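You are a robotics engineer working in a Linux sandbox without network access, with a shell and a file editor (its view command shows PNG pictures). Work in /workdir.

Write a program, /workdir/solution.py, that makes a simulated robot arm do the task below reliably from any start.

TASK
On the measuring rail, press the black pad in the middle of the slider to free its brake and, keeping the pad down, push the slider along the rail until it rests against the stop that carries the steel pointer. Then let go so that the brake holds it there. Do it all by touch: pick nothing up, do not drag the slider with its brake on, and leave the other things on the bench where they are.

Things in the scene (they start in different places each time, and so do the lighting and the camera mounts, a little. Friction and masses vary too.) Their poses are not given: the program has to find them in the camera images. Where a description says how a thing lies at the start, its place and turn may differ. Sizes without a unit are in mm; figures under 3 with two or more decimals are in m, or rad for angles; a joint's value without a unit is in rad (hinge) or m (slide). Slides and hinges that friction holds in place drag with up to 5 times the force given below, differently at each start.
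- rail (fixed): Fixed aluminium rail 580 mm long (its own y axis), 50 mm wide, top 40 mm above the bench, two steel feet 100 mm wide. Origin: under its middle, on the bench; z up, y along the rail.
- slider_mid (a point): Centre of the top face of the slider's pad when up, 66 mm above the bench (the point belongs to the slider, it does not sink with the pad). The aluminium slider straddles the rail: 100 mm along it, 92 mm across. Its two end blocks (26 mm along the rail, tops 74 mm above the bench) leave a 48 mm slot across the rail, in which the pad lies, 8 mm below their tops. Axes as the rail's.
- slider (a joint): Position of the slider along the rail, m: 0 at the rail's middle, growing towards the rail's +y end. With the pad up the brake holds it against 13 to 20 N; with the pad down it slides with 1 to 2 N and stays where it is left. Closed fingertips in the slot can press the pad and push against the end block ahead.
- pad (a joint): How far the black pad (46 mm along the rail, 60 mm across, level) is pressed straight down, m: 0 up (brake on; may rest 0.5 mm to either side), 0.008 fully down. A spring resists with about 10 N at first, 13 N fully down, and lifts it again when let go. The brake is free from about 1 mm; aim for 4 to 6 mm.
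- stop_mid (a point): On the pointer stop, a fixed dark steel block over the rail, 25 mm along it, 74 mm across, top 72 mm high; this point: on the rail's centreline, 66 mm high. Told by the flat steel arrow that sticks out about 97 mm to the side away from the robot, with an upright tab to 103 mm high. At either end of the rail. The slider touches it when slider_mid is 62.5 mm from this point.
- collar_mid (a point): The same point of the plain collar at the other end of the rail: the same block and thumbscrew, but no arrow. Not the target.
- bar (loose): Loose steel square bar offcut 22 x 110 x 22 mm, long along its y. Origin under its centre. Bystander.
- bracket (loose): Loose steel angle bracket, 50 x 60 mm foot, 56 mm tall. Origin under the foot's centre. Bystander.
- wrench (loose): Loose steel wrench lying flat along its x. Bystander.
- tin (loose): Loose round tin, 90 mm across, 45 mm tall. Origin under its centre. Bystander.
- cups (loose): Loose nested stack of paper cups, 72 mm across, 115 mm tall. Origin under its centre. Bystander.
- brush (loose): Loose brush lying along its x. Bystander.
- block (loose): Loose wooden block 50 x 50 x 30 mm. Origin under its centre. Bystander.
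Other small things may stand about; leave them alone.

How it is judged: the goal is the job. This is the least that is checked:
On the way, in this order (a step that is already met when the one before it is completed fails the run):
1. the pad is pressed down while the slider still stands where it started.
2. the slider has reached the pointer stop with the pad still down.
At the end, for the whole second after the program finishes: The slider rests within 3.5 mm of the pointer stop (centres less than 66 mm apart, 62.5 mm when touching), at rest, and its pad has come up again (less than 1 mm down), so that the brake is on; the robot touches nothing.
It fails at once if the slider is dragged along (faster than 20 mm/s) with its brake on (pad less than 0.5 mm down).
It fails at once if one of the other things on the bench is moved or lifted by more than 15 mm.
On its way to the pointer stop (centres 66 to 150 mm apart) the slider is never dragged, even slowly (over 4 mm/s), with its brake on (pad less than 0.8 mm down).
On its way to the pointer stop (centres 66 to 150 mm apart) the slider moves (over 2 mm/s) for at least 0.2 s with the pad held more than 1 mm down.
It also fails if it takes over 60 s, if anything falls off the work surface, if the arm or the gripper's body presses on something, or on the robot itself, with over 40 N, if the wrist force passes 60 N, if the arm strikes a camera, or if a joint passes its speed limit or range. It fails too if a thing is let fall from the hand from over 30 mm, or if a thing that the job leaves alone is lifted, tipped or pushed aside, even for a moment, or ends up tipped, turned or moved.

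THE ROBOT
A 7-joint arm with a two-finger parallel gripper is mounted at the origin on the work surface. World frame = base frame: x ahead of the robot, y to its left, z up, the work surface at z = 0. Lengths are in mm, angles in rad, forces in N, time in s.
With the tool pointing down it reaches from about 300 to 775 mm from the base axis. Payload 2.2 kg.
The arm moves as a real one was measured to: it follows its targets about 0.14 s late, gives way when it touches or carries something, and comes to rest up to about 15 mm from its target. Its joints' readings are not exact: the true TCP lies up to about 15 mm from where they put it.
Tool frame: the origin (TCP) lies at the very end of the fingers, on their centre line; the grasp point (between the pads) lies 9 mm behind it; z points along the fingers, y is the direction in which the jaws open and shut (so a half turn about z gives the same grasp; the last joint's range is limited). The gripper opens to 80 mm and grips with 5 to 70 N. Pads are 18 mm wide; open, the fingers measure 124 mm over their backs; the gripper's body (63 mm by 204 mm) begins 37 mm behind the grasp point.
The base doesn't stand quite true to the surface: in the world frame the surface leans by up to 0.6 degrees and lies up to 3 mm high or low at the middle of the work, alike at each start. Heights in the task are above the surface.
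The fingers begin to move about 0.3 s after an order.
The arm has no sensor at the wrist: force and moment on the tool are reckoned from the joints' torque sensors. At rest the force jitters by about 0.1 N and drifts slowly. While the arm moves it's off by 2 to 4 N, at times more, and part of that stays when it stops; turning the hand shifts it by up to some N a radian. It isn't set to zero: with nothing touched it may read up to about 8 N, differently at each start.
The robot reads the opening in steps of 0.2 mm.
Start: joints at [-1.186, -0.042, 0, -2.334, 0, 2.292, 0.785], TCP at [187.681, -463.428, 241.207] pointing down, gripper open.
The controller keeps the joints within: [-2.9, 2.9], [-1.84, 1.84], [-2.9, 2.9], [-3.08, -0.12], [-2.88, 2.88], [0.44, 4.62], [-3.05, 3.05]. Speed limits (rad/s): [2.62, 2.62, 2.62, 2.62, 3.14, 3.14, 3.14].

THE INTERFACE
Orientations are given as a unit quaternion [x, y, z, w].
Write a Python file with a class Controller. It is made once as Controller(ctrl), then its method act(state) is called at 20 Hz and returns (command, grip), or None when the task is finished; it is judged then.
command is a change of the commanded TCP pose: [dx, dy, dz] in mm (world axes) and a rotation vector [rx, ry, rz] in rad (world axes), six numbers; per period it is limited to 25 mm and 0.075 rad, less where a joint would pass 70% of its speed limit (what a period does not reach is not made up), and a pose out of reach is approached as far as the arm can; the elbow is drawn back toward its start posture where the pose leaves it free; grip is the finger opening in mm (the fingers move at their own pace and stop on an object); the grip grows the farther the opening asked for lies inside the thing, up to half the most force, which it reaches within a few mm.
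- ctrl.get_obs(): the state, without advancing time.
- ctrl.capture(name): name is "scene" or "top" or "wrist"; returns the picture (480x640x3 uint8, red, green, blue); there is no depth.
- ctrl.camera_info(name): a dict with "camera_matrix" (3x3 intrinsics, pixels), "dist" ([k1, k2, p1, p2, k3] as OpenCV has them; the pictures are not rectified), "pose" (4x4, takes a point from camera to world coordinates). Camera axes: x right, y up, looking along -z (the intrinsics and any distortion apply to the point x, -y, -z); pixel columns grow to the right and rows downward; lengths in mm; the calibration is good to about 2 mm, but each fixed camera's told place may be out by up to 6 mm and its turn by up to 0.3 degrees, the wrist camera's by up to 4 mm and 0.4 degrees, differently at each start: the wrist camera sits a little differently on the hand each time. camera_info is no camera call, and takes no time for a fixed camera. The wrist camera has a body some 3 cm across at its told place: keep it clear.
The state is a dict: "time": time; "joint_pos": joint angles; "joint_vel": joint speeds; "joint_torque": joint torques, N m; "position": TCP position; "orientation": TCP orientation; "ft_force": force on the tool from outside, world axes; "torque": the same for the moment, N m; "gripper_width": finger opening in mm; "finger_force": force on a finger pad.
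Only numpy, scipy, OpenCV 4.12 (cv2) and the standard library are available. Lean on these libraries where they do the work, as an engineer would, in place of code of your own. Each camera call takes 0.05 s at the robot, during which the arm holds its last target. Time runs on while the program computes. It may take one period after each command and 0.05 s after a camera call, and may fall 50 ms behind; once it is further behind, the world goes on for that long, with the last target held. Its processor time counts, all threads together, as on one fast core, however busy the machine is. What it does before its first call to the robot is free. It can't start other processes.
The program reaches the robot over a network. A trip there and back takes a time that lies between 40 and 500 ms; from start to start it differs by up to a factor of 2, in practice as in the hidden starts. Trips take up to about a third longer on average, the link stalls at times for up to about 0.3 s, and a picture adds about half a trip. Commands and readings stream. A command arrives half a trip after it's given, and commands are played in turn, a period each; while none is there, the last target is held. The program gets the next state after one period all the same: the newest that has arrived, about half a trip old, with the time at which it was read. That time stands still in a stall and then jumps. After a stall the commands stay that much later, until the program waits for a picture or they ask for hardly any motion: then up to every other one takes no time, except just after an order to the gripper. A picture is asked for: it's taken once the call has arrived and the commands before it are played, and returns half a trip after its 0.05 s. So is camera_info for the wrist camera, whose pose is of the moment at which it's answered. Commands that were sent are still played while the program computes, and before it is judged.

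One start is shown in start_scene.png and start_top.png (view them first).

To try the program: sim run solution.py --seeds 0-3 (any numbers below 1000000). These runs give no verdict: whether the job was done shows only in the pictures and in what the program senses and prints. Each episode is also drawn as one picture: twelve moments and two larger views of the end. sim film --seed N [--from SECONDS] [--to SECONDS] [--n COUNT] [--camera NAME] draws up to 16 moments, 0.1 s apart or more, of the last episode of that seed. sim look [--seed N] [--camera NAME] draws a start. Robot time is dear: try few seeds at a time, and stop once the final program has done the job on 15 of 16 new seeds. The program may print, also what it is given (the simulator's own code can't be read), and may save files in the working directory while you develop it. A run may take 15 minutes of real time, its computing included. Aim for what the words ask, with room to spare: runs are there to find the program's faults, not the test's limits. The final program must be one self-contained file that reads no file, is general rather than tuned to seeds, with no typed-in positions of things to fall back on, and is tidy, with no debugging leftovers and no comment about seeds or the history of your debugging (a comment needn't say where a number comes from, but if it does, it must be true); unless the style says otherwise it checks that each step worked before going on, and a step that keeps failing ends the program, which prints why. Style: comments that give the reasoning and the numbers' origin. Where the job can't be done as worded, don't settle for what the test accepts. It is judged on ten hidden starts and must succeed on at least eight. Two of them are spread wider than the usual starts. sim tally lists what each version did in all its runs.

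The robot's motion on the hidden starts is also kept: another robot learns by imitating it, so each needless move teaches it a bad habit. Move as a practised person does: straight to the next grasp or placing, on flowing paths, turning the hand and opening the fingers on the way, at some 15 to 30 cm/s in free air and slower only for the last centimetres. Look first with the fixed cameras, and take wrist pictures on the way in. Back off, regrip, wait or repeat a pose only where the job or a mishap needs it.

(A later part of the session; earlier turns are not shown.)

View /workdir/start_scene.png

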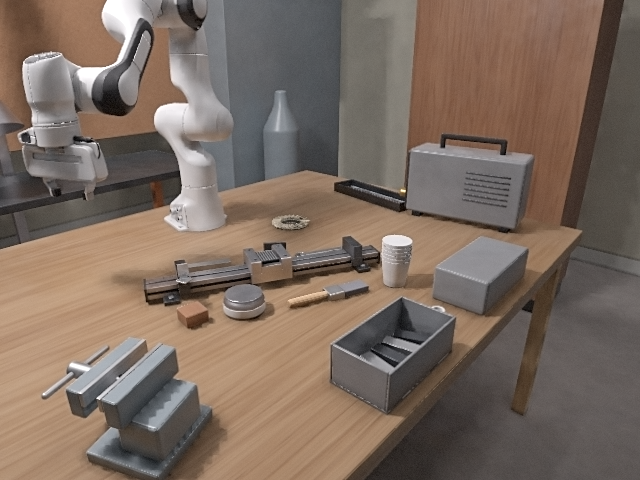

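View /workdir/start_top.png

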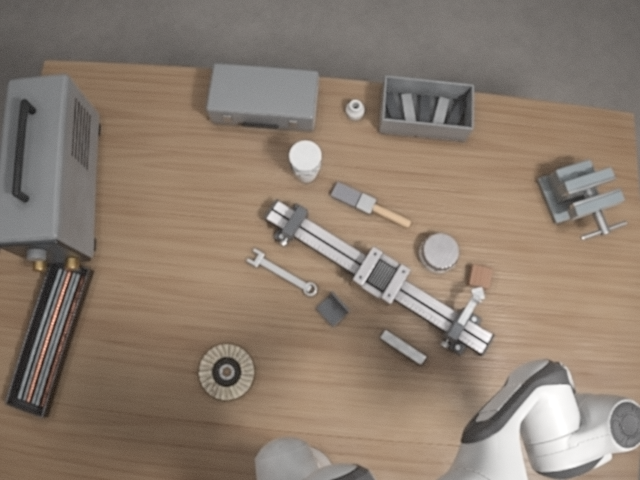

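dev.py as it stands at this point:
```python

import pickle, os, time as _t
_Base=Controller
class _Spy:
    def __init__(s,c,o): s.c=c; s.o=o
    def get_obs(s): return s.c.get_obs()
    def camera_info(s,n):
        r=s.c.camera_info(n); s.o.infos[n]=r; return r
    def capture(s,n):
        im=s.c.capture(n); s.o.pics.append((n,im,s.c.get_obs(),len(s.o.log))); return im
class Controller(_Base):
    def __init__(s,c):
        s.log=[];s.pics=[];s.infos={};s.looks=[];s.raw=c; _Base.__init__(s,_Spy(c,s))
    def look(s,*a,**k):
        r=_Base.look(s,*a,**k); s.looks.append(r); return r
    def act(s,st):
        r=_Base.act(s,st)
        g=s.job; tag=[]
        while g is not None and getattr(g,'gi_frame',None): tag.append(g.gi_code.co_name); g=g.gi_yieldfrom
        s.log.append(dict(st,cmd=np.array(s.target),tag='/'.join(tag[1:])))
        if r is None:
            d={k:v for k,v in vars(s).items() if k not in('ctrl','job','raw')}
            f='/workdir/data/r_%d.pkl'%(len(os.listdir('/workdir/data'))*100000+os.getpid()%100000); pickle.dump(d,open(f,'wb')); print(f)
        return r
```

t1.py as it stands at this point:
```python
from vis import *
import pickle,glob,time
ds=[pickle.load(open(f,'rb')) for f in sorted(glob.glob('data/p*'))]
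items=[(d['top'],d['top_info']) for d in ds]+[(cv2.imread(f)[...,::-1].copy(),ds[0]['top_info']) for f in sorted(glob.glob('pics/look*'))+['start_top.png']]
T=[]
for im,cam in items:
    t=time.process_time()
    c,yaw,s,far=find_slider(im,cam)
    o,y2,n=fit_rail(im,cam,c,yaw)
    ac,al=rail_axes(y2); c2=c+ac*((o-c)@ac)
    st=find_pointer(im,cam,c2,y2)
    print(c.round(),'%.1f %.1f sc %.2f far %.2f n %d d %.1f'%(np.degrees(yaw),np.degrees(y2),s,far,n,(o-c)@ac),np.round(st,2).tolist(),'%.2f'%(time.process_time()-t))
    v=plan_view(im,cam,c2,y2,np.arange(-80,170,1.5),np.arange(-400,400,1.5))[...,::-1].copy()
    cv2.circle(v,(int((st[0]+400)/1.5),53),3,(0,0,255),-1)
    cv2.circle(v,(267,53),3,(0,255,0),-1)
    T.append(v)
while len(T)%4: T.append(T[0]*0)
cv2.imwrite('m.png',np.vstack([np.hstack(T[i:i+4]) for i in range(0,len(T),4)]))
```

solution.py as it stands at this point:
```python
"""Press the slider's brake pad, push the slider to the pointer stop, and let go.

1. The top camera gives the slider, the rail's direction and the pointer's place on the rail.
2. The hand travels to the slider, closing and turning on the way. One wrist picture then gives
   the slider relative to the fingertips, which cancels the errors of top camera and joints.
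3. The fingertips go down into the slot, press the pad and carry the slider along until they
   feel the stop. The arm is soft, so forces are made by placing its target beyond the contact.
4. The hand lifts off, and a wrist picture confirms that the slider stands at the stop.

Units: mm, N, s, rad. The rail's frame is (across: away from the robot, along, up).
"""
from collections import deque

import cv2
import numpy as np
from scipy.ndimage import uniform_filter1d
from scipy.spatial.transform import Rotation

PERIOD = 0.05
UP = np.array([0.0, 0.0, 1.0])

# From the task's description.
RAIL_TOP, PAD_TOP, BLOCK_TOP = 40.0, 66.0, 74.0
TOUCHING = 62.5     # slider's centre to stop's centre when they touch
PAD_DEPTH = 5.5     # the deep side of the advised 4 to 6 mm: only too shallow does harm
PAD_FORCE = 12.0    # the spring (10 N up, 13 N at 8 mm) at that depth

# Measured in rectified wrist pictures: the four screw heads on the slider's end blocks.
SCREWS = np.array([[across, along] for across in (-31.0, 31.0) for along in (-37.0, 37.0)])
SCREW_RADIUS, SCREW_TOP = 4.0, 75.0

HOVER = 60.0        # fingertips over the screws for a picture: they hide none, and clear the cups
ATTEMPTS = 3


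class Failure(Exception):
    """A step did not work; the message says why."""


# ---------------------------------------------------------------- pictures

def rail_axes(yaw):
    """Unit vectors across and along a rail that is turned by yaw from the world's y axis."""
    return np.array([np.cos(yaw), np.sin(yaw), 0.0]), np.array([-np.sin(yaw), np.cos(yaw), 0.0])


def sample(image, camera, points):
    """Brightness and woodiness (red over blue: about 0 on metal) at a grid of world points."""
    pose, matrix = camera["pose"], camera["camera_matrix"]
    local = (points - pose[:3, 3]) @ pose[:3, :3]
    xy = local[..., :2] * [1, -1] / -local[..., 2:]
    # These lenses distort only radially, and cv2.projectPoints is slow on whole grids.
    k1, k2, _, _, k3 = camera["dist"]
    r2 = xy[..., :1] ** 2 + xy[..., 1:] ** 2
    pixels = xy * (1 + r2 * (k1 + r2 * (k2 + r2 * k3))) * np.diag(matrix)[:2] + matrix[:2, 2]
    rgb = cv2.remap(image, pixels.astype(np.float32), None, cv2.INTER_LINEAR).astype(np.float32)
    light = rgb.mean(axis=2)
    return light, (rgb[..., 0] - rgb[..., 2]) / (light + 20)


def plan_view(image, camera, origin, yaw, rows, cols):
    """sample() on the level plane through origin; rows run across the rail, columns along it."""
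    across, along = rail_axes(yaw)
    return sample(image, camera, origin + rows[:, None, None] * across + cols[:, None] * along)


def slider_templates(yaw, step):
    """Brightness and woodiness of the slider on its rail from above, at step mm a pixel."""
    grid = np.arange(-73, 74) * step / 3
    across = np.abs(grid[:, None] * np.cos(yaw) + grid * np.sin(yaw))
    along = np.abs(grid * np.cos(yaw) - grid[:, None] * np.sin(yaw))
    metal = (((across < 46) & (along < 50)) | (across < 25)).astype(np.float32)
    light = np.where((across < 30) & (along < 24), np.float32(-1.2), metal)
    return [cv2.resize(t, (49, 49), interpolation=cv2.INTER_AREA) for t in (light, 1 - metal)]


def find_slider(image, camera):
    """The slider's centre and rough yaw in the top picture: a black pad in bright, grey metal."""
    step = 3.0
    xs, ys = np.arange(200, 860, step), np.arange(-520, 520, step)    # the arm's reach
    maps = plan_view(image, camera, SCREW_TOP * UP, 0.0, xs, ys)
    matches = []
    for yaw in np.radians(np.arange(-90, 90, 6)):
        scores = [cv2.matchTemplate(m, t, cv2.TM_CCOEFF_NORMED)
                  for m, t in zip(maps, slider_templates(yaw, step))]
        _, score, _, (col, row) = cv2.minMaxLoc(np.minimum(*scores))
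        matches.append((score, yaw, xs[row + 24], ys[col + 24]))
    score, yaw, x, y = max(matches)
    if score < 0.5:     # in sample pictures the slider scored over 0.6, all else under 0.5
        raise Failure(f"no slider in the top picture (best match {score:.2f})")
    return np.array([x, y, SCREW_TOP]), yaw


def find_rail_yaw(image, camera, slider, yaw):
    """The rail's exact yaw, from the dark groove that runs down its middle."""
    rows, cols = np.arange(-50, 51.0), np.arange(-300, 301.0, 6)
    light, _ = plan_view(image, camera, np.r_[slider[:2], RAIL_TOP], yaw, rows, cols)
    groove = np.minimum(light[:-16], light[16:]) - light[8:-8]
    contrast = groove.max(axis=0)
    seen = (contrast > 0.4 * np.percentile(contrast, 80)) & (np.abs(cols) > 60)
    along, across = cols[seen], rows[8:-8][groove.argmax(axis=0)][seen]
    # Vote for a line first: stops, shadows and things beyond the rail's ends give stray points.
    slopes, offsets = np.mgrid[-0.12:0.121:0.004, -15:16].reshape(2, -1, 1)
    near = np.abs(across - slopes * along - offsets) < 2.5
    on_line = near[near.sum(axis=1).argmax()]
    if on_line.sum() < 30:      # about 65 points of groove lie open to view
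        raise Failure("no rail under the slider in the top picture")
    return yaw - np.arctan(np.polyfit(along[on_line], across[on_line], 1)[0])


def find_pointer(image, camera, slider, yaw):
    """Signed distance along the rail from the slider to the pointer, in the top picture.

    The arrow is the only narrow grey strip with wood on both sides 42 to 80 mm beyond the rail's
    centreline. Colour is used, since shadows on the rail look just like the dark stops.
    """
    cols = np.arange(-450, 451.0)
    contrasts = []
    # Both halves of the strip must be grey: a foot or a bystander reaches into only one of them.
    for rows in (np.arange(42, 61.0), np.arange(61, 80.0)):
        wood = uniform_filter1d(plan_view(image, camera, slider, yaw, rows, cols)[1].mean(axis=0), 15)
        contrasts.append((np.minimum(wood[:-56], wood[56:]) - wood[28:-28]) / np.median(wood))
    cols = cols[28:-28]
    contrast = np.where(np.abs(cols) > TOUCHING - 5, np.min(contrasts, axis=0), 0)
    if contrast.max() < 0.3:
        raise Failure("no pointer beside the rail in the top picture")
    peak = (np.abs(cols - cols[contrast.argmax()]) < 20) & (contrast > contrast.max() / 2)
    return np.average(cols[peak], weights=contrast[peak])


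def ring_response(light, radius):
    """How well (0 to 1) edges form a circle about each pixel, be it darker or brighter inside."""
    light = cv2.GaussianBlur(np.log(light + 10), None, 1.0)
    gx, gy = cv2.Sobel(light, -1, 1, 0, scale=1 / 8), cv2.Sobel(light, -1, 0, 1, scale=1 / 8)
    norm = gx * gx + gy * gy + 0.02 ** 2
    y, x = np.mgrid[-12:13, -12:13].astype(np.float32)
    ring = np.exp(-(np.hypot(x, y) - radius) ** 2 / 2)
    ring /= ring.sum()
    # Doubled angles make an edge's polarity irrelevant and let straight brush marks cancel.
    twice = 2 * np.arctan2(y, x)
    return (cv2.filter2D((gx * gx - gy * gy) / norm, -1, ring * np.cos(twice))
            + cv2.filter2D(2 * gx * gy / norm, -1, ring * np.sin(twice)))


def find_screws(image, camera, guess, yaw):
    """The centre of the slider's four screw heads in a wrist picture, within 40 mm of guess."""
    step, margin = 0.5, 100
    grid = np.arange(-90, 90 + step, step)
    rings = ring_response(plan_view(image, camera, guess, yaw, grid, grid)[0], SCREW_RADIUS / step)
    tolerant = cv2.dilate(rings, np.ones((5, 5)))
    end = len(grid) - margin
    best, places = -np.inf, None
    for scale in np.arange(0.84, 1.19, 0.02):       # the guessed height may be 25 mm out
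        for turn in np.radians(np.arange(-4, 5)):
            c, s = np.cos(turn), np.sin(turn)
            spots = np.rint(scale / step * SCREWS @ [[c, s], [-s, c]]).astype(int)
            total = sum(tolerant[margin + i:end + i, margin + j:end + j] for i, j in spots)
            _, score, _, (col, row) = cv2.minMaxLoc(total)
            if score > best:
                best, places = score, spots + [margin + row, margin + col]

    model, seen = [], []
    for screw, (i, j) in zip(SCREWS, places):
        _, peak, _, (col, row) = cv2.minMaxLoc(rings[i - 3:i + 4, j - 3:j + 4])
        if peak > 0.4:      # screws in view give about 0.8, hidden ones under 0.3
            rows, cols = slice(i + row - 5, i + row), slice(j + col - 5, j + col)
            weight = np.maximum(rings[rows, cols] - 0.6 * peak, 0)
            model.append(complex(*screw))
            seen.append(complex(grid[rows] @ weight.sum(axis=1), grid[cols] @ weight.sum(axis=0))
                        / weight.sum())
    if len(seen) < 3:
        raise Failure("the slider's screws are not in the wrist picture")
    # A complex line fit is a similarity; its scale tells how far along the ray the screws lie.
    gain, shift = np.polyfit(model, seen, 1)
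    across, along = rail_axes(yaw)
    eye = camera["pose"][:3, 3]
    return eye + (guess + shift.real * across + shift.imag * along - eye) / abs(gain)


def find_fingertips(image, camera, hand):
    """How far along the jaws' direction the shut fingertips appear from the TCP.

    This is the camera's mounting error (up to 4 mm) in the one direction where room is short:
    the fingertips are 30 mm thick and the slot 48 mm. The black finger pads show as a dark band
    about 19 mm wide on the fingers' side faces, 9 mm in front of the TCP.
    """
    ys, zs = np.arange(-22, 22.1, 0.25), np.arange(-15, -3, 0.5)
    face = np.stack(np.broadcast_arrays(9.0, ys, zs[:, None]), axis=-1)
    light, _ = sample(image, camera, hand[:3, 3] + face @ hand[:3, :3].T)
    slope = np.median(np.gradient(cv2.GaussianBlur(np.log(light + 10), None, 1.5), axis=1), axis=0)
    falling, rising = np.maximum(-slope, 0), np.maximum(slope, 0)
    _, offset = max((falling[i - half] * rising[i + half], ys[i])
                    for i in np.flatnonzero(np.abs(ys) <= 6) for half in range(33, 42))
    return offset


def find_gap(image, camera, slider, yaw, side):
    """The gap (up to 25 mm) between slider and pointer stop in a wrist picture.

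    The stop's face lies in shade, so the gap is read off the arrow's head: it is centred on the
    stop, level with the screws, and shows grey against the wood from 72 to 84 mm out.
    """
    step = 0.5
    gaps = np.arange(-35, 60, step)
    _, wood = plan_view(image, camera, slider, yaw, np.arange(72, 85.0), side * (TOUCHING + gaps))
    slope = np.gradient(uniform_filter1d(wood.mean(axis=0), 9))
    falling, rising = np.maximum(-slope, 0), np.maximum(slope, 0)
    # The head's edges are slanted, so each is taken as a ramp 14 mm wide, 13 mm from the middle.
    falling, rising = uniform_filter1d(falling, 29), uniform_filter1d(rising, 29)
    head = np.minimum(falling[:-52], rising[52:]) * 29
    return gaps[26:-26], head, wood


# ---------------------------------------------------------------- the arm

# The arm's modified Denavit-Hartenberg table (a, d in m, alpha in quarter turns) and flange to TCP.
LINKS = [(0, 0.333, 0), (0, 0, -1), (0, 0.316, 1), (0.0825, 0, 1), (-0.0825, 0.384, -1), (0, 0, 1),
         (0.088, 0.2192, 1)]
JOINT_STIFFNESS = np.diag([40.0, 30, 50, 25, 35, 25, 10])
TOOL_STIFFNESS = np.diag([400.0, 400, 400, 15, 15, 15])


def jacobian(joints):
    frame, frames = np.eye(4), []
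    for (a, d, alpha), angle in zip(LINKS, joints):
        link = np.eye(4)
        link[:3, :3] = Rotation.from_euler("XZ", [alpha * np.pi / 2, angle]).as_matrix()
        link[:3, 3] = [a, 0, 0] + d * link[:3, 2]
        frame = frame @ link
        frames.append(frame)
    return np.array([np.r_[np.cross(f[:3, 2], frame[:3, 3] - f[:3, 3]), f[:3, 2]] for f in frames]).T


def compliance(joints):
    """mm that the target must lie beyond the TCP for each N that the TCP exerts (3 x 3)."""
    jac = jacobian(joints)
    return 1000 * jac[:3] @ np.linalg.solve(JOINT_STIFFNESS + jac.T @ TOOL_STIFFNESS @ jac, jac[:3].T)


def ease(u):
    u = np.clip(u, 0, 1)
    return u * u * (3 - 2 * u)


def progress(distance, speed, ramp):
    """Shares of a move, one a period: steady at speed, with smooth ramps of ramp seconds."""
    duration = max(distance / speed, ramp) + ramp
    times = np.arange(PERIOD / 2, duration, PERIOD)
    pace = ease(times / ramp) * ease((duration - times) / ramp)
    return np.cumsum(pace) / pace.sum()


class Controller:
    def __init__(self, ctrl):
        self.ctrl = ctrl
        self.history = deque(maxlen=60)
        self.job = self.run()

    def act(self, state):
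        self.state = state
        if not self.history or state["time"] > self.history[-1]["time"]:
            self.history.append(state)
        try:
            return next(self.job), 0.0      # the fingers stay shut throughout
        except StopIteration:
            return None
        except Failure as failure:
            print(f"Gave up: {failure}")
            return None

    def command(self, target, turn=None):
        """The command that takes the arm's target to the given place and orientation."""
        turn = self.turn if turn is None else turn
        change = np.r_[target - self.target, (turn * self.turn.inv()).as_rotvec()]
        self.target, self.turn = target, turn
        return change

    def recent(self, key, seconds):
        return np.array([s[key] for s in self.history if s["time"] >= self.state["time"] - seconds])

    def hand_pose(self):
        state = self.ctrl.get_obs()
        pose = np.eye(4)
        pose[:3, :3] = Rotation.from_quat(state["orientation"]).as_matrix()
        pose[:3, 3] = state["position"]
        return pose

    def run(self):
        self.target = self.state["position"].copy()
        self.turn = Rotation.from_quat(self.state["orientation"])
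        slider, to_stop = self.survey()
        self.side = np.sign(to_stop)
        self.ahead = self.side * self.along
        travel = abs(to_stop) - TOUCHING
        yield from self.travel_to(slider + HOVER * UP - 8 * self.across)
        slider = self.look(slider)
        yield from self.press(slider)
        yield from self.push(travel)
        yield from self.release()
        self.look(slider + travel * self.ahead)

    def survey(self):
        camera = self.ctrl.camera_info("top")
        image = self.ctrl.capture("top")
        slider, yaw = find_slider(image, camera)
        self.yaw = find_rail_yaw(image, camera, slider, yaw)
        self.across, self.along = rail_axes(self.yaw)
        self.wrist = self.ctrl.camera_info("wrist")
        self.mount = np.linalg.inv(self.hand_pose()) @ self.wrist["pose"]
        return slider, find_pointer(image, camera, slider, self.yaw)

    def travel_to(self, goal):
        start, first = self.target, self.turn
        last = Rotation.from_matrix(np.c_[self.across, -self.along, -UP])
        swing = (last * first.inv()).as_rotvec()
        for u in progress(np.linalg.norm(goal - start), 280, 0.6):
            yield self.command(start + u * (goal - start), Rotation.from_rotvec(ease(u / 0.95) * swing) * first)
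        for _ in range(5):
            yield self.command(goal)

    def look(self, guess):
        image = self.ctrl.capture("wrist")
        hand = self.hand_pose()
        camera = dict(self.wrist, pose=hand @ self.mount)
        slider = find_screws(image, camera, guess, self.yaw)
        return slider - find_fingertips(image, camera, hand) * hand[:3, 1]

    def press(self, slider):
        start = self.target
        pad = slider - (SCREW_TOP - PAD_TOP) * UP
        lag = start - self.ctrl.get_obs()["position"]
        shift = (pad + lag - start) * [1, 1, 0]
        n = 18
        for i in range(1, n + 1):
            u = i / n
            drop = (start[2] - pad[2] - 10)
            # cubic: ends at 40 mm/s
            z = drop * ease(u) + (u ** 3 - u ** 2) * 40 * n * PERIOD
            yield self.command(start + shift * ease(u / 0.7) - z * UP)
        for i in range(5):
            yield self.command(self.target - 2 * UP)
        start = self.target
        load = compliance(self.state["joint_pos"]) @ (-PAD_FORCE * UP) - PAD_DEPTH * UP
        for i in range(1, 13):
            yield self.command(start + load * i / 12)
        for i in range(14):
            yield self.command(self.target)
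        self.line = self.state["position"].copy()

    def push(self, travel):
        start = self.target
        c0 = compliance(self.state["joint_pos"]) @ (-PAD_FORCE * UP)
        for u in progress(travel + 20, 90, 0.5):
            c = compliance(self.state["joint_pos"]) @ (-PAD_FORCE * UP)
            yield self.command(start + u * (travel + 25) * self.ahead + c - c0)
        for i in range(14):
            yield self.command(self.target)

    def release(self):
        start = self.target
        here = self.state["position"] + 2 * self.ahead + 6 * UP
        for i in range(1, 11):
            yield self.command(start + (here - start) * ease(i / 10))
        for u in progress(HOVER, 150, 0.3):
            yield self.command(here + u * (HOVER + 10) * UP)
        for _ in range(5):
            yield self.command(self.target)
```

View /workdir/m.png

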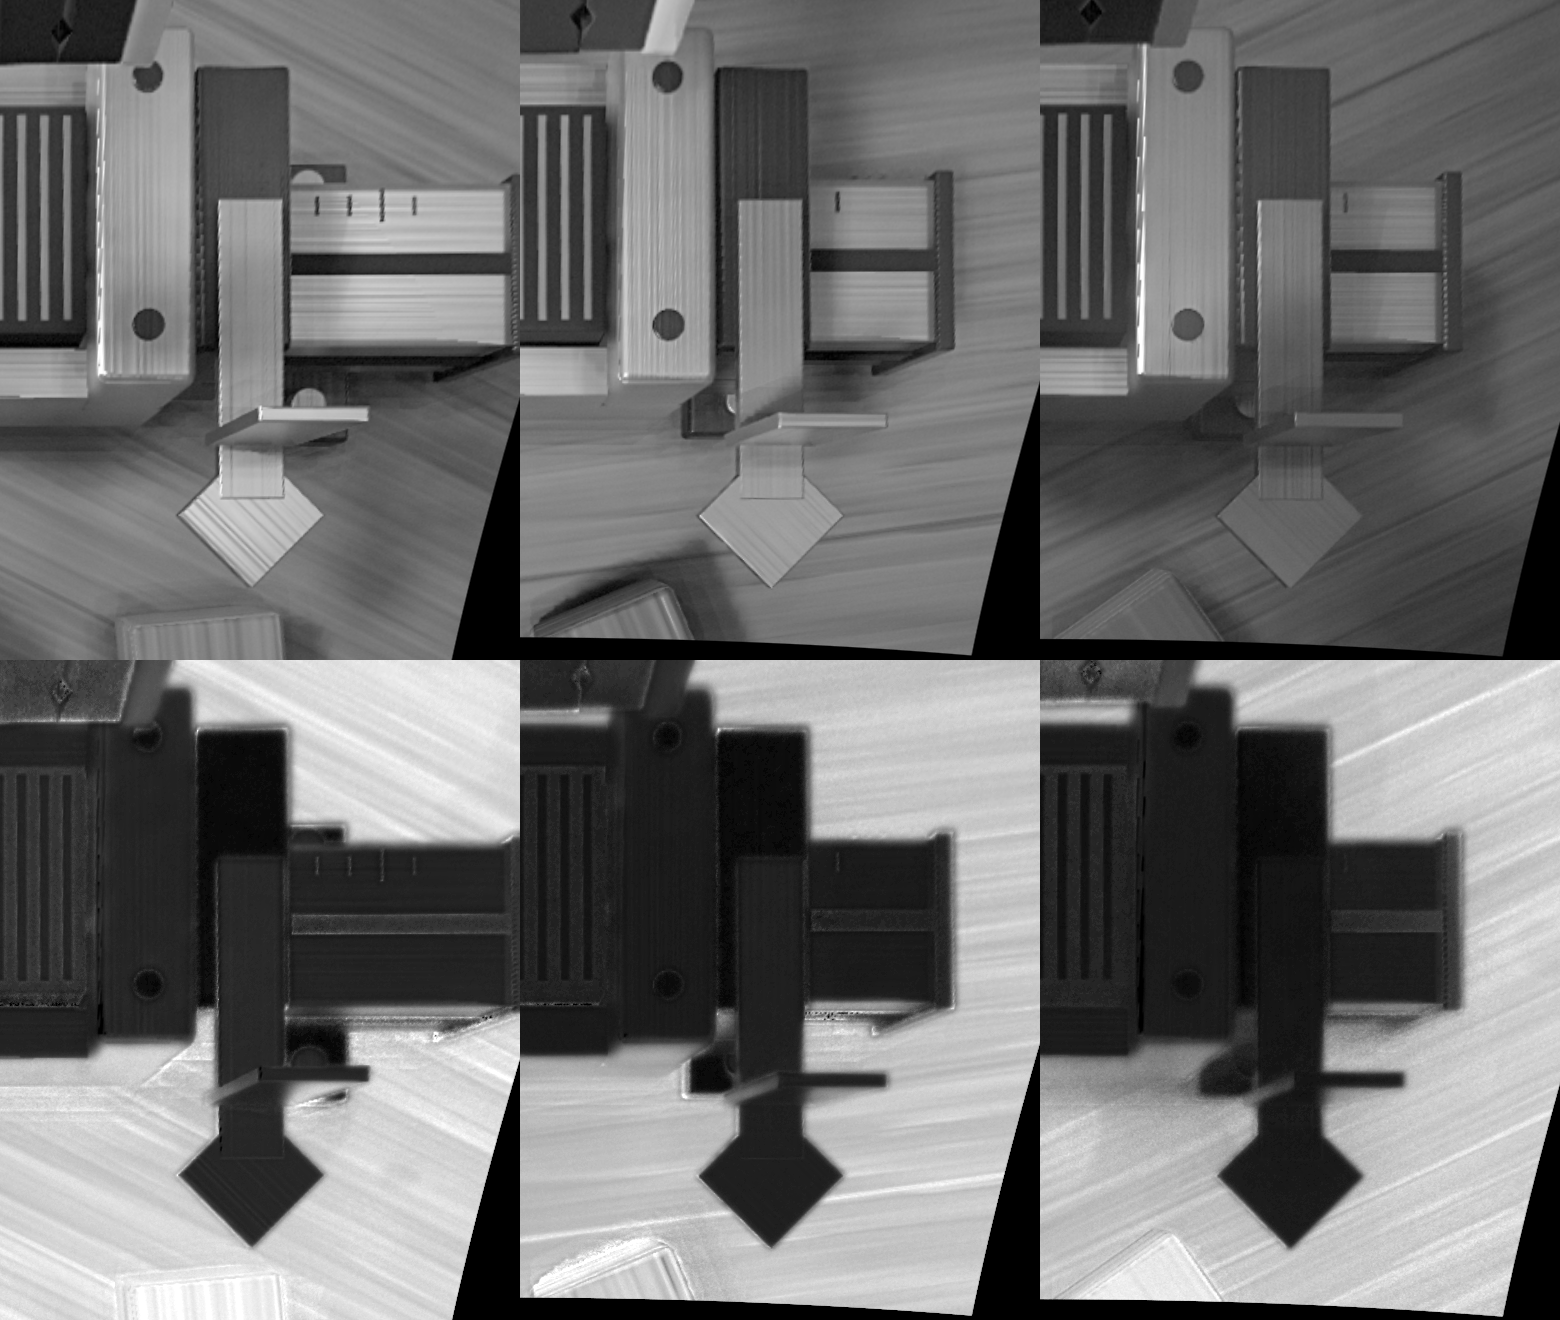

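```bash
cd /workdir; python3 - <<'E'
s=open('solution.py').read()
a=s.index('def find_gap')
s=s[:a]+'''def find_gap(image, camera, slider, yaw, side):
    """The gap (up to 30 mm) between slider and pointer stop in a wrist picture.

    The stop's own face is dark and in shade, so the gap is read off the arrow's head, which is
    centred on the stop and level with the screws. Measured in such pictures, it is a grey diamond
    with its middle 79 mm from the rail's and its corners 18 mm from that.
    """
    step = 0.5
    rows, cols = np.arange(-6, 18, step), np.arange(-22, 22 + step, step)
    head = (np.abs(rows[:, None]) + np.abs(cols) > 18).astype(np.float32)
    _, wood = plan_view(image, camera, slider, yaw, 79 + np.arange(-9, 21, step),
                        side * (TOUCHING + np.arange(-30, 52, step)))
    _, score, _, (col, _) = cv2.minMaxLoc(cv2.matchTemplate(wood, head, cv2.TM_CCOEFF_NORMED))
    if score < 0.6:
        raise Failure(f"the pointer is not in the wrist picture (best match {score:.2f})")
    return col * step - 30 + 22


# ---------------------------------------------------------------- the arm

# The Franka arm's link table (modified Denavit-Hartenberg: a and d in m, alpha in quarter turns).
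# The last d reaches to the TCP that this robot reports.
LINKS = [(0, 0.333, 0), (0, 0, -1), (0, 0.316, 1), (0.0825, 0, 1), (-0.0825, 0.384, -1), (0, 0, 1),
         (0.088, 0.2192, 1)]
# Springs on joints and tool that roughly reproduce the forces measured when this arm is blocked:
# some 0.6 N/mm downwards and 0.5 N/mm sideways.
JOINT_STIFFNESS = np.diag([40.0, 30, 50, 25, 35, 25, 10])
TOOL_STIFFNESS = np.diag([400.0, 400, 400, 15, 15, 15])


def pressing_offset(joints):
    """Where the target must lie from the TCP for it to press PAD_FORCE straight down.

    A target straight below would also shove outwards, and so move the slider once it is free.
    """
    frame, frames = np.eye(4), []
    for (a, d, alpha), angle in zip(LINKS, joints):
        link = np.eye(4)
        link[:3, :3] = Rotation.from_euler("XZ", [alpha * np.pi / 2, angle]).as_matrix()
        link[:3, 3] = [a, 0, 0] + d * link[:3, 2]
        frame = frame @ link
        frames.append(frame)
    jac = np.array([np.r_[np.cross(f[:3, 2], frame[:3, 3] - f[:3, 3]), f[:3, 2]] for f in frames]).T
    stiffness = JOINT_STIFFNESS + jac.T @ TOOL_STIFFNESS @ jac
    return 1000 * jac[:3] @ np.linalg.solve(stiffness, jac[:3].T @ (-PAD_FORCE * UP))


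def ease(u):
    """A smooth step from 0 to 1."""
    u = np.clip(u, 0, 1)
    return u * u * (3 - 2 * u)


def progress(distance, speed, ramp):
    """Shares of a move done, one a period: steady at speed, with smooth ramps of ramp seconds."""
    duration = max(distance / speed, ramp) + ramp
    times = np.arange(PERIOD / 2, duration, PERIOD)
    pace = ease(times / ramp) * ease((duration - times) / ramp)
    return np.cumsum(pace) / pace.sum()


def periods(seconds):
    return range(1, round(seconds / PERIOD) + 1)


class Controller:
    """The job is a generator that yields one command a period; act() keeps self.state fresh.

    Network and arm together show the effect of a command about 0.5 s late. Moves are therefore
    planned ahead from the pictures, and feedback only trims them and confirms each step.
    """

    def __init__(self, ctrl):
        self.ctrl = ctrl
        self.history = deque(maxlen=40)
        self.job = self.run()

    def act(self, state):
        self.state = state
        if not self.history or state["time"] > self.history[-1]["time"]:
            self.history.append(state)
        try:
            return next(self.job), 0.0      # the fingers shut on the way in and stay shut
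        except StopIteration:
            return None
        except Failure as failure:
            print(f"Gave up: {failure}.")
            return None

    def run(self):
        self.target = self.state["position"].copy()
        self.turn = Rotation.from_quat(self.state["orientation"])
        slider, to_stop = self.survey()
        self.side = np.sign(to_stop)
        self.ahead = self.side * self.along
        gap = abs(to_stop) - TOUCHING
        yield from self.travel_to(self.viewpoint(slider))

        for attempt in range(ATTEMPTS):
            slider, _ = yield from self.look(slider, settle=True)
            before = slider
            if (yield from self.press(slider)):
                moved = yield from self.push(gap, firmness=attempt)
                slider = slider + moved * self.ahead
                problem = "the slider stopped short of the pointer stop"
            else:
                problem = "the pad did not go down"
            yield from self.release(slider)

            slider, picture = yield from self.look(slider, settle=False)
            gap -= (slider - before) @ self.ahead
            if gap < 25:
                gap = find_gap(*picture, slider, self.yaw, self.side)
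            if gap < 2:     # 3.5 mm is allowed, and the picture is good to about 1 mm
                print(f"Done: the slider rests at the pointer stop (gap {gap:.1f} mm).")
                return
            print(f"Attempt {attempt + 1}: {problem}, {gap:.0f} mm to go.")
        raise Failure(f"{problem} in the last of {ATTEMPTS} attempts")

    # ------------------------------------------------------------ sensing

    def hand_pose(self):
        state = self.ctrl.get_obs()
        pose = np.eye(4)
        pose[:3, :3] = Rotation.from_quat(state["orientation"]).as_matrix()
        pose[:3, 3] = state["position"]
        return pose

    def recent(self, key, seconds):
        """The readings that span at least the last so many seconds."""
        times = np.array([s["time"] for s in self.history])
        first = max(np.searchsorted(times, times[-1] - seconds, side="right") - 1, 0)
        return np.array([s[key] for s in self.history])[first:]

    def force(self):
        """The force on the fingertips, less what was read in free air; lightly smoothed."""
        return self.recent("ft_force", 0.04).mean(axis=0) - self.free_force

    def depth(self):
        """How far the fingertips are below the height at which they met the pad."""
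        return self.touch_height - self.state["position"][2]

    def survey(self):
        """The slider's place and the signed distance from it to the stop, by the top camera."""
        # The wrist camera's place on the hand is asked for now, to keep the later pauses short.
        self.wrist = self.ctrl.camera_info("wrist")
        self.mount = np.linalg.inv(self.hand_pose()) @ self.wrist["pose"]
        camera = self.ctrl.camera_info("top")
        for tries_left in reversed(range(ATTEMPTS)):
            image = self.ctrl.capture("top")
            try:
                slider, yaw = find_slider(image, camera)
                self.yaw = find_rail_yaw(image, camera, slider, yaw)
                self.across, self.along = rail_axes(self.yaw)
                return slider, find_pointer(image, camera, slider, self.yaw)
            except Failure:
                if not tries_left:
                    raise

    def look(self, guess, settle):
        """The slider's centre as the arm reckons places, and the wrist picture that shows it.

        To aim by the result, the arm must have settled: its pose is read just after the picture.
        """
        for tries_left in reversed(range(ATTEMPTS)):
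            for _ in periods(0.25 if settle else 0):
                yield self.command(self.target)
            image = self.ctrl.capture("wrist")
            hand = self.hand_pose()
            camera = dict(self.wrist, pose=hand @ self.mount)
            camera["pose"][:3, 3] -= find_fingertips(image, camera, hand) * hand[:3, 1]
            try:
                return find_screws(image, camera, guess, self.yaw), (image, camera)
            except Failure:
                if not tries_left:
                    raise
            # From higher and further back the fingers hide less, and glints fall elsewhere.
            yield from self.travel_to(self.target + 20 * UP - 10 * self.across)

    # ------------------------------------------------------------ moving

    def command(self, target, turn=None):
        """The command that takes the arm's target to the given place and orientation."""
        turn = self.turn if turn is None else turn
        change = np.r_[target - self.target, (turn * self.turn.inv()).as_rotvec()]
        self.target, self.turn = target, turn
        return change

    def viewpoint(self, slider):
        """Above the slider and a little short of it, so that the fingers hide no screw."""
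        return slider + HOVER * UP - 8 * self.across

    def travel_to(self, goal):
        """Go straight to goal, turning the jaws along the rail on the way.

        Turned so, the 204 mm gripper body lies over the rail, clear of the bystanders and the
        pointer's tab, and the last joint stays near the middle of its range.
        """
        start, first = self.target, self.turn
        swing = (Rotation.from_matrix(np.c_[self.across, -self.along, -UP]) * first.inv()).as_rotvec()
        for u in progress(np.linalg.norm(goal - start), TRAVEL_SPEED, 0.6):
            turn = Rotation.from_rotvec(ease(u / 0.95) * swing) * first
            yield self.command(start + u * (goal - start), turn)

    def press(self, slider):
        """Go down into the slot and press the pad in one stroke; True once it is felt to be down."""
        pad = slider - (SCREW_TOP - PAD_TOP) * UP
        start = self.target
        # Friction leaves the arm some mm from its target, so the move is made from where it is.
        shift = (pad - self.ctrl.get_obs()["position"]) * [1, 1, 0]
        drop, duration = start[2] - pad[2] - 10, 0.9
        for i in periods(duration):
            # Lined up well above the end blocks; this cubic ends at the speed for touching.
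            u = i * PERIOD / duration
            down = drop * ease(u) + (u ** 3 - u ** 2) * duration * PRESS_SPEED
            yield self.command(start + shift * ease(u / 0.7) - down * UP)

        # The lagging arm is still in free air, moving as it will when it meets the pad.
        self.free_force = self.recent("ft_force", 0.4).mean(axis=0)
        self.touch_height = None
        above = self.target
        offset = pressing_offset(self.state["joint_pos"])
        extra = 0.0
        for i in periods(4.0):
            # The spring's 10 N preload stops the soft arm on the pad's top for a moment, which
            # gives that height better than the camera does (4 mm). Force noise stays under 6 N.
            height, load = self.state["position"][2], self.force()[2]
            if self.touch_height is None and load > 6 and height < pad[2] + 12:
                self.touch_height = height
            elif load < 3:
                self.touch_height = None
            if self.touch_height is not None and self.depth() > 3 and load > 7:
                return True

            if i * PERIOD > 1.6:    # the stroke should have shown by now: lean in, by 8 N at most
                extra = min(extra + 10 * PERIOD, 12)
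            top = pad[2] if self.touch_height is None else self.touch_height
            bottom = top - PAD_DEPTH + offset[2] - extra
            z = self.target[2] + np.clip(bottom - self.target[2], -PRESS_SPEED * PERIOD, 0)
            share = np.clip((z - pad[2]) / (offset[2] - PAD_DEPTH), 0, 1)
            yield self.command(np.r_[above[:2] + share * offset[:2], z])
        return False

    def push(self, gap, firmness):
        """Carry the slider gap mm on, with the pad down, until it is blocked; the way it made.

        The fingertips carry it by friction, or else by the end block 9 mm ahead of them.
        """
        origin = self.state["position"]
        start = self.target - pressing_offset(self.state["joint_pos"])
        sent = speed = trim = 0.0
        for _ in periods(10.0):
            moved = (self.state["position"] - origin) @ self.ahead
            still = np.ptp(self.recent("position", 0.25) @ self.ahead) < 0.5
            # The slider's drag is 10 N at most, or 20 mm of lead. What stands still against
            # more than that, and where the stop is expected, is at the stop.
            if still and sent > gap + 10 and sent - moved > 28 + 8 * firmness:
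                break
            if -self.force() @ self.ahead > 22 or sent > gap + 60:
                break       # jammed, or no stop where one was seen: let go and look

            # Brisk at first, then a creep for the last centimetres; never on with a rising pad.
            wanted = np.clip(np.sqrt(2 * 150 * max(gap + 12 - sent, 0)), CREEP_SPEED, PUSH_SPEED)
            if self.depth() < 2:
                wanted = 0.0
            speed += np.clip(wanted - speed, -600 * PERIOD, 250 * PERIOD)
            sent += speed * PERIOD

            # While the arm draws in towards its base, joint friction was measured to add several
            # N to the press. Only then is the press eased, and only by part of that, since the
            # friction turns round faster than feedback can follow.
            soon = (origin + (sent + 20) * self.ahead)[:2]
            inward = np.clip(-(soon @ self.ahead[:2]) / np.linalg.norm(soon) / 0.2, 0, 1)
            trim = np.clip(trim + 1.5 * (PAD_DEPTH - self.depth()) * PERIOD, -2 * inward - 1, 12)
            relief = 4 * inward * ease(sent / 30)
            yield self.command(start + sent * self.ahead + (relief - trim) * UP
                               + pressing_offset(self.state["joint_pos"]))
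        return moved

    def release(self, slider):
        """Let the pad up and rise to the viewpoint in one stroke.

        The target stays 4 mm ahead of the fingertips until they are out of the slot: that keeps
        the slider at the stop while the brake takes hold, and is far too little to drag it.
        """
        start = self.target
        foot = self.state["position"] + 4 * self.ahead
        goal = self.viewpoint(np.r_[foot[:2], slider[2]]) + 8 * UP      # rising, the arm stays low
        unload, rise = 0.5, 0.7
        for i in periods(unload + rise - 0.15):
            eased = ease(i * PERIOD / unload)
            risen = ease((i * PERIOD - unload + 0.15) / rise)
            clear = ease((risen - 0.5) / 0.5)
            loose = foot + 10 * UP
            yield self.command(start + eased * (loose - start) + (goal - loose) * [clear, clear, risen])
        for _ in periods(0.15):     # the arm follows this much later
            yield self.command(goal)
'''
s=s.replace('''ATTEMPTS = 3
''','''TRAVEL_SPEED, PUSH_SPEED, PRESS_SPEED, CREEP_SPEED = 280.0, 90.0, 40.0, 22.0
ATTEMPTS = 3
''')
open('solution.py','w').write(s)
d=open('dev.py').read()
d=d.replace("r=_Base.look(s,*a,**k); s.looks.append(r); return r","r=yield from _Base.look(s,*a,**k); s.looks.append(r[0]); return r")
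open('dev.py','w').write(d)
E
cat > t1.py <<'E'
from solution import *
import solution,pickle,glob,time,re
src=open('solution.py').read()
src=src.replace("    if contrast.max() <","    global DBG; DBG=(contrast.max(),contrast[np.abs(cols-cols[contrast.argmax()])>40].max())\n    if contrast.max() <").replace("    if score < 0.5:","    global D0; D0=(score,max([m[0] for m in matches if np.hypot(m[2]-x,m[3]-y)>40]+[0]))\n    if score < 0.5:").replace("    if on_line.sum() <","    global D1; D1=on_line.sum()\n    if on_line.sum() <")
exec(src)
ds=[pickle.load(open(f,'rb')) for f in sorted(glob.glob('data/p*'))]
items=[(d['top'],d['top_info']) for d in ds]+[(cv2.imread(f)[...,::-1].copy(),ds[0]['top_info']) for f in sorted(glob.glob('pics/look*'))+['start_top.png']]
T=[];S=[]
for im,cam in items:
    c,yaw=find_slider(im,cam); y2=find_rail_yaw(im,cam,c,yaw); y=find_pointer(im,cam,c,y2)
    S.append([*c[:2],np.degrees(y2),abs(y),*D0,D1,*DBG])
    v=cv2.cvtColor(plan_view(im,cam,c,y2,np.arange(-60,150,2.),np.arange(-340,340,2.))[0].astype(np.uint8),cv2.COLOR_GRAY2BGR)
    cv2.circle(v,(int((y+340)/2),60),3,(0,0,255),-1);cv2.circle(v,(170,30),3,(0,255,0),-1);T.append(v)
np.set_printoptions(precision=2,suppress=True);print(len(S));print(np.percentile(S,[0,5,50,95,100],axis=0))
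while len(T)%6: T.append(T[0]*0)
cv2.imwrite('m2.png',np.vstack([np.hstack(T[i:i+6]) for i in range(0,len(T),6)]))
E
python3 t1.py
cat > summ.py <<'E'
import sys,pickle,numpy as np,cv2
from solution import *
ims=[]
for f in sys.argv[1:]:
    d=pickle.load(open(f,'rb')); B=np.array([d['across'],d['ahead'],[0,0,1]]); c=d['looks'][0]-[0,0,9]; L=d['log']
    P=np.array([B@(l['position']-c) for l in L]); tag=np.array([l['tag'] for l in L]); th=d['touch_height']-c[2]
    pu=np.flatnonzero(tag=='push'); pr=np.flatnonzero(tag=='press'); re=np.flatnonzero(tag=='release')
    ent=pr[np.argmax(P[pr,2]<10)]; mv=pu[(P[pu,1]>P[pu[0],1]+1)&(P[pu,1]<P[pu[-1],1]-1)]; dep=th-P[mv,2]
    F=np.array([B@(l['ft_force']-d['free_force']) for l in L]); low=re[P[re,2]<th]
    inw=[-(p[:2]@d['ahead'][:2])/np.hypot(*p[:2]) for p in (L[pu[0]]['position'],L[pu[-1]]['position'])]
    print(f[7:],'T%.1f yaw%4.0f s%2d r%4.0f'%(L[-1]['time'],np.degrees(d['yaw']),d['side'],np.hypot(*c[:2])),'entry %4.1f %4.1f touch %4.1f'%(*P[ent,:2],th),'depth',np.round(dep[np.linspace(0,len(dep)-1,6).astype(int)],1),'min %.1f'%dep.min(),'inw %.2f %.2f'%tuple(inw),'Fdrag %.1f Fend %.1f'%(-F[mv,1].mean(),-F[pu[-1],1]),'back %.1f'%(P[low,1].min()-P[pu[-1],1]),'slip %.1f'%(P[pu[-1],1]-P[pu[0],1]-(d['looks'][-1]-d['looks'][0])@d['ahead']),'t press %.1f push %.1f'%(len(pr)*.05,len(pu)*.05),'n',len(d['pics']))
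    ims.append(cv2.resize([p[1][...,::-1] for p in d['pics']][-1],None,fx=.75,fy=.75))
while len(ims)%4: ims.append(ims[0]*0)
cv2.imwrite('m.png',np.vstack([np.hstack(ims[i:i+4]) for i in range(0,len(ims),4)]))
E
mkdir -p old; mv data/r_* old/; cat solution.py dev.py > run_dev.py; sim run run_dev.py --seeds 4-7; python3 summ.py data/r_*
```

View /workdir/m2.png

View /workdir/m.png

```text
92
[[ 413.   -193.    -34.1   137.04    0.64    0.34   58.      0.5     0.  ]
 [ 435.65 -120.4   -23.68  144.24    0.65    0.35   59.      0.65    0.  ]
 [ 500.     12.5    -1.45  199.54    0.74    0.43   62.      0.85    0.02]
 [ 593.    105.35   25.48  250.93    0.8     0.48   66.      0.96    0.09]
 [ 617.    152.     36.57  267.47    0.83    0.5    67.      1.07    0.34]]
seed 4: ran (11.86 s, 0.06 s of it while the program computed)
  peaks (forces smoothed over 0.04 s; joint_speed as a share of its limit): {'wrist_N': 22.3, 'joint_speed': 0.19}
  printed:
    Done: the slider rests at the pointer stop (gap 0.0 mm).
    /workdir/data/r_508833.pkl
seed 5: ran (11.19 s, 0.07 s of it while the program computed)
  peaks (forces smoothed over 0.04 s; joint_speed as a share of its limit): {'wrist_N': 17.43, 'joint_speed': 0.19}
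  printed:
    Done: the slider rests at the pointer stop (gap 0.5 mm).
    /workdir/data/r_608834.pkl
seed 6: ran (11.72 s, 0.06 s of it while the program computed)
  peaks (forces smoothed over 0.04 s; joint_speed as a share of its limit): {'wrist_N': 23.45, 'joint_speed': 0.24}
  printed:
    Done: the slider rests at the pointer stop (gap 0.5 mm).
    /workdir/data/r_308832.pkl
seed 7: ran (11.87 s, 0.06 s of it while the program computed)
  peaks (forces smoothed over 0.04 s; joint_speed as a share of its limit): {'wrist_N': 20.95, 'joint_speed': 0.21}
  printed:
    Done: the slider rests at the pointer stop (gap 0.0 mm).
    /workdir/data/r_408837.pkl
seed 4 drawn, picture: /workdir/pics/film_10_4.png
seed 5 drawn, picture: /workdir/pics/film_10_5.png
seed 6 drawn, picture: /workdir/pics/film_10_6.png
seed 7 drawn, picture: /workdir/pics/film_10_7.png
4 run
308832.pkl T9.9 yaw  21 s 1 r 443 entry -1.4 -0.1 touch -3.8 depth [6.  7.2 7.1 6.9 6.5 6.4] min 6.0 inw 0.16 -0.08 Fdrag 7.0 Fend 8.8 back -0.7 slip -0.2 t press 2.1 push 2.5 n 3
408837.pkl T10.2 yaw   5 s-1 r 570 entry -4.2  0.4 touch -1.0 depth [7.2 7.9 8.1 8.3 8.1 7.4] min 7.2 inw 0.12 -0.12 Fdrag 2.4 Fend 7.2 back -0.2 slip 1.9 t press 2.1 push 2.9 n 3
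508833.pkl T10.1 yaw -22 s-1 r 511 entry -2.1  0.4 touch  2.8 depth [7.6 7.9 8.1 8.4 8.6 8.8] min 7.6 inw 0.41 0.09 Fdrag 2.8 Fend 6.2 back -0.1 slip 0.6 t press 2.1 push 3.2 n 3
608834.pkl T9.4 yaw   2 s 1 r 505 entry -1.7  0.2 touch  1.6 depth [6.7 6.5 5.7 4.  3.2 3.8] min 3.2 inw -0.03 -0.21 Fdrag 3.2 Fend 7.7 back -0.3 slip -0.1 t press 2.0 push 2.4 n 3
```

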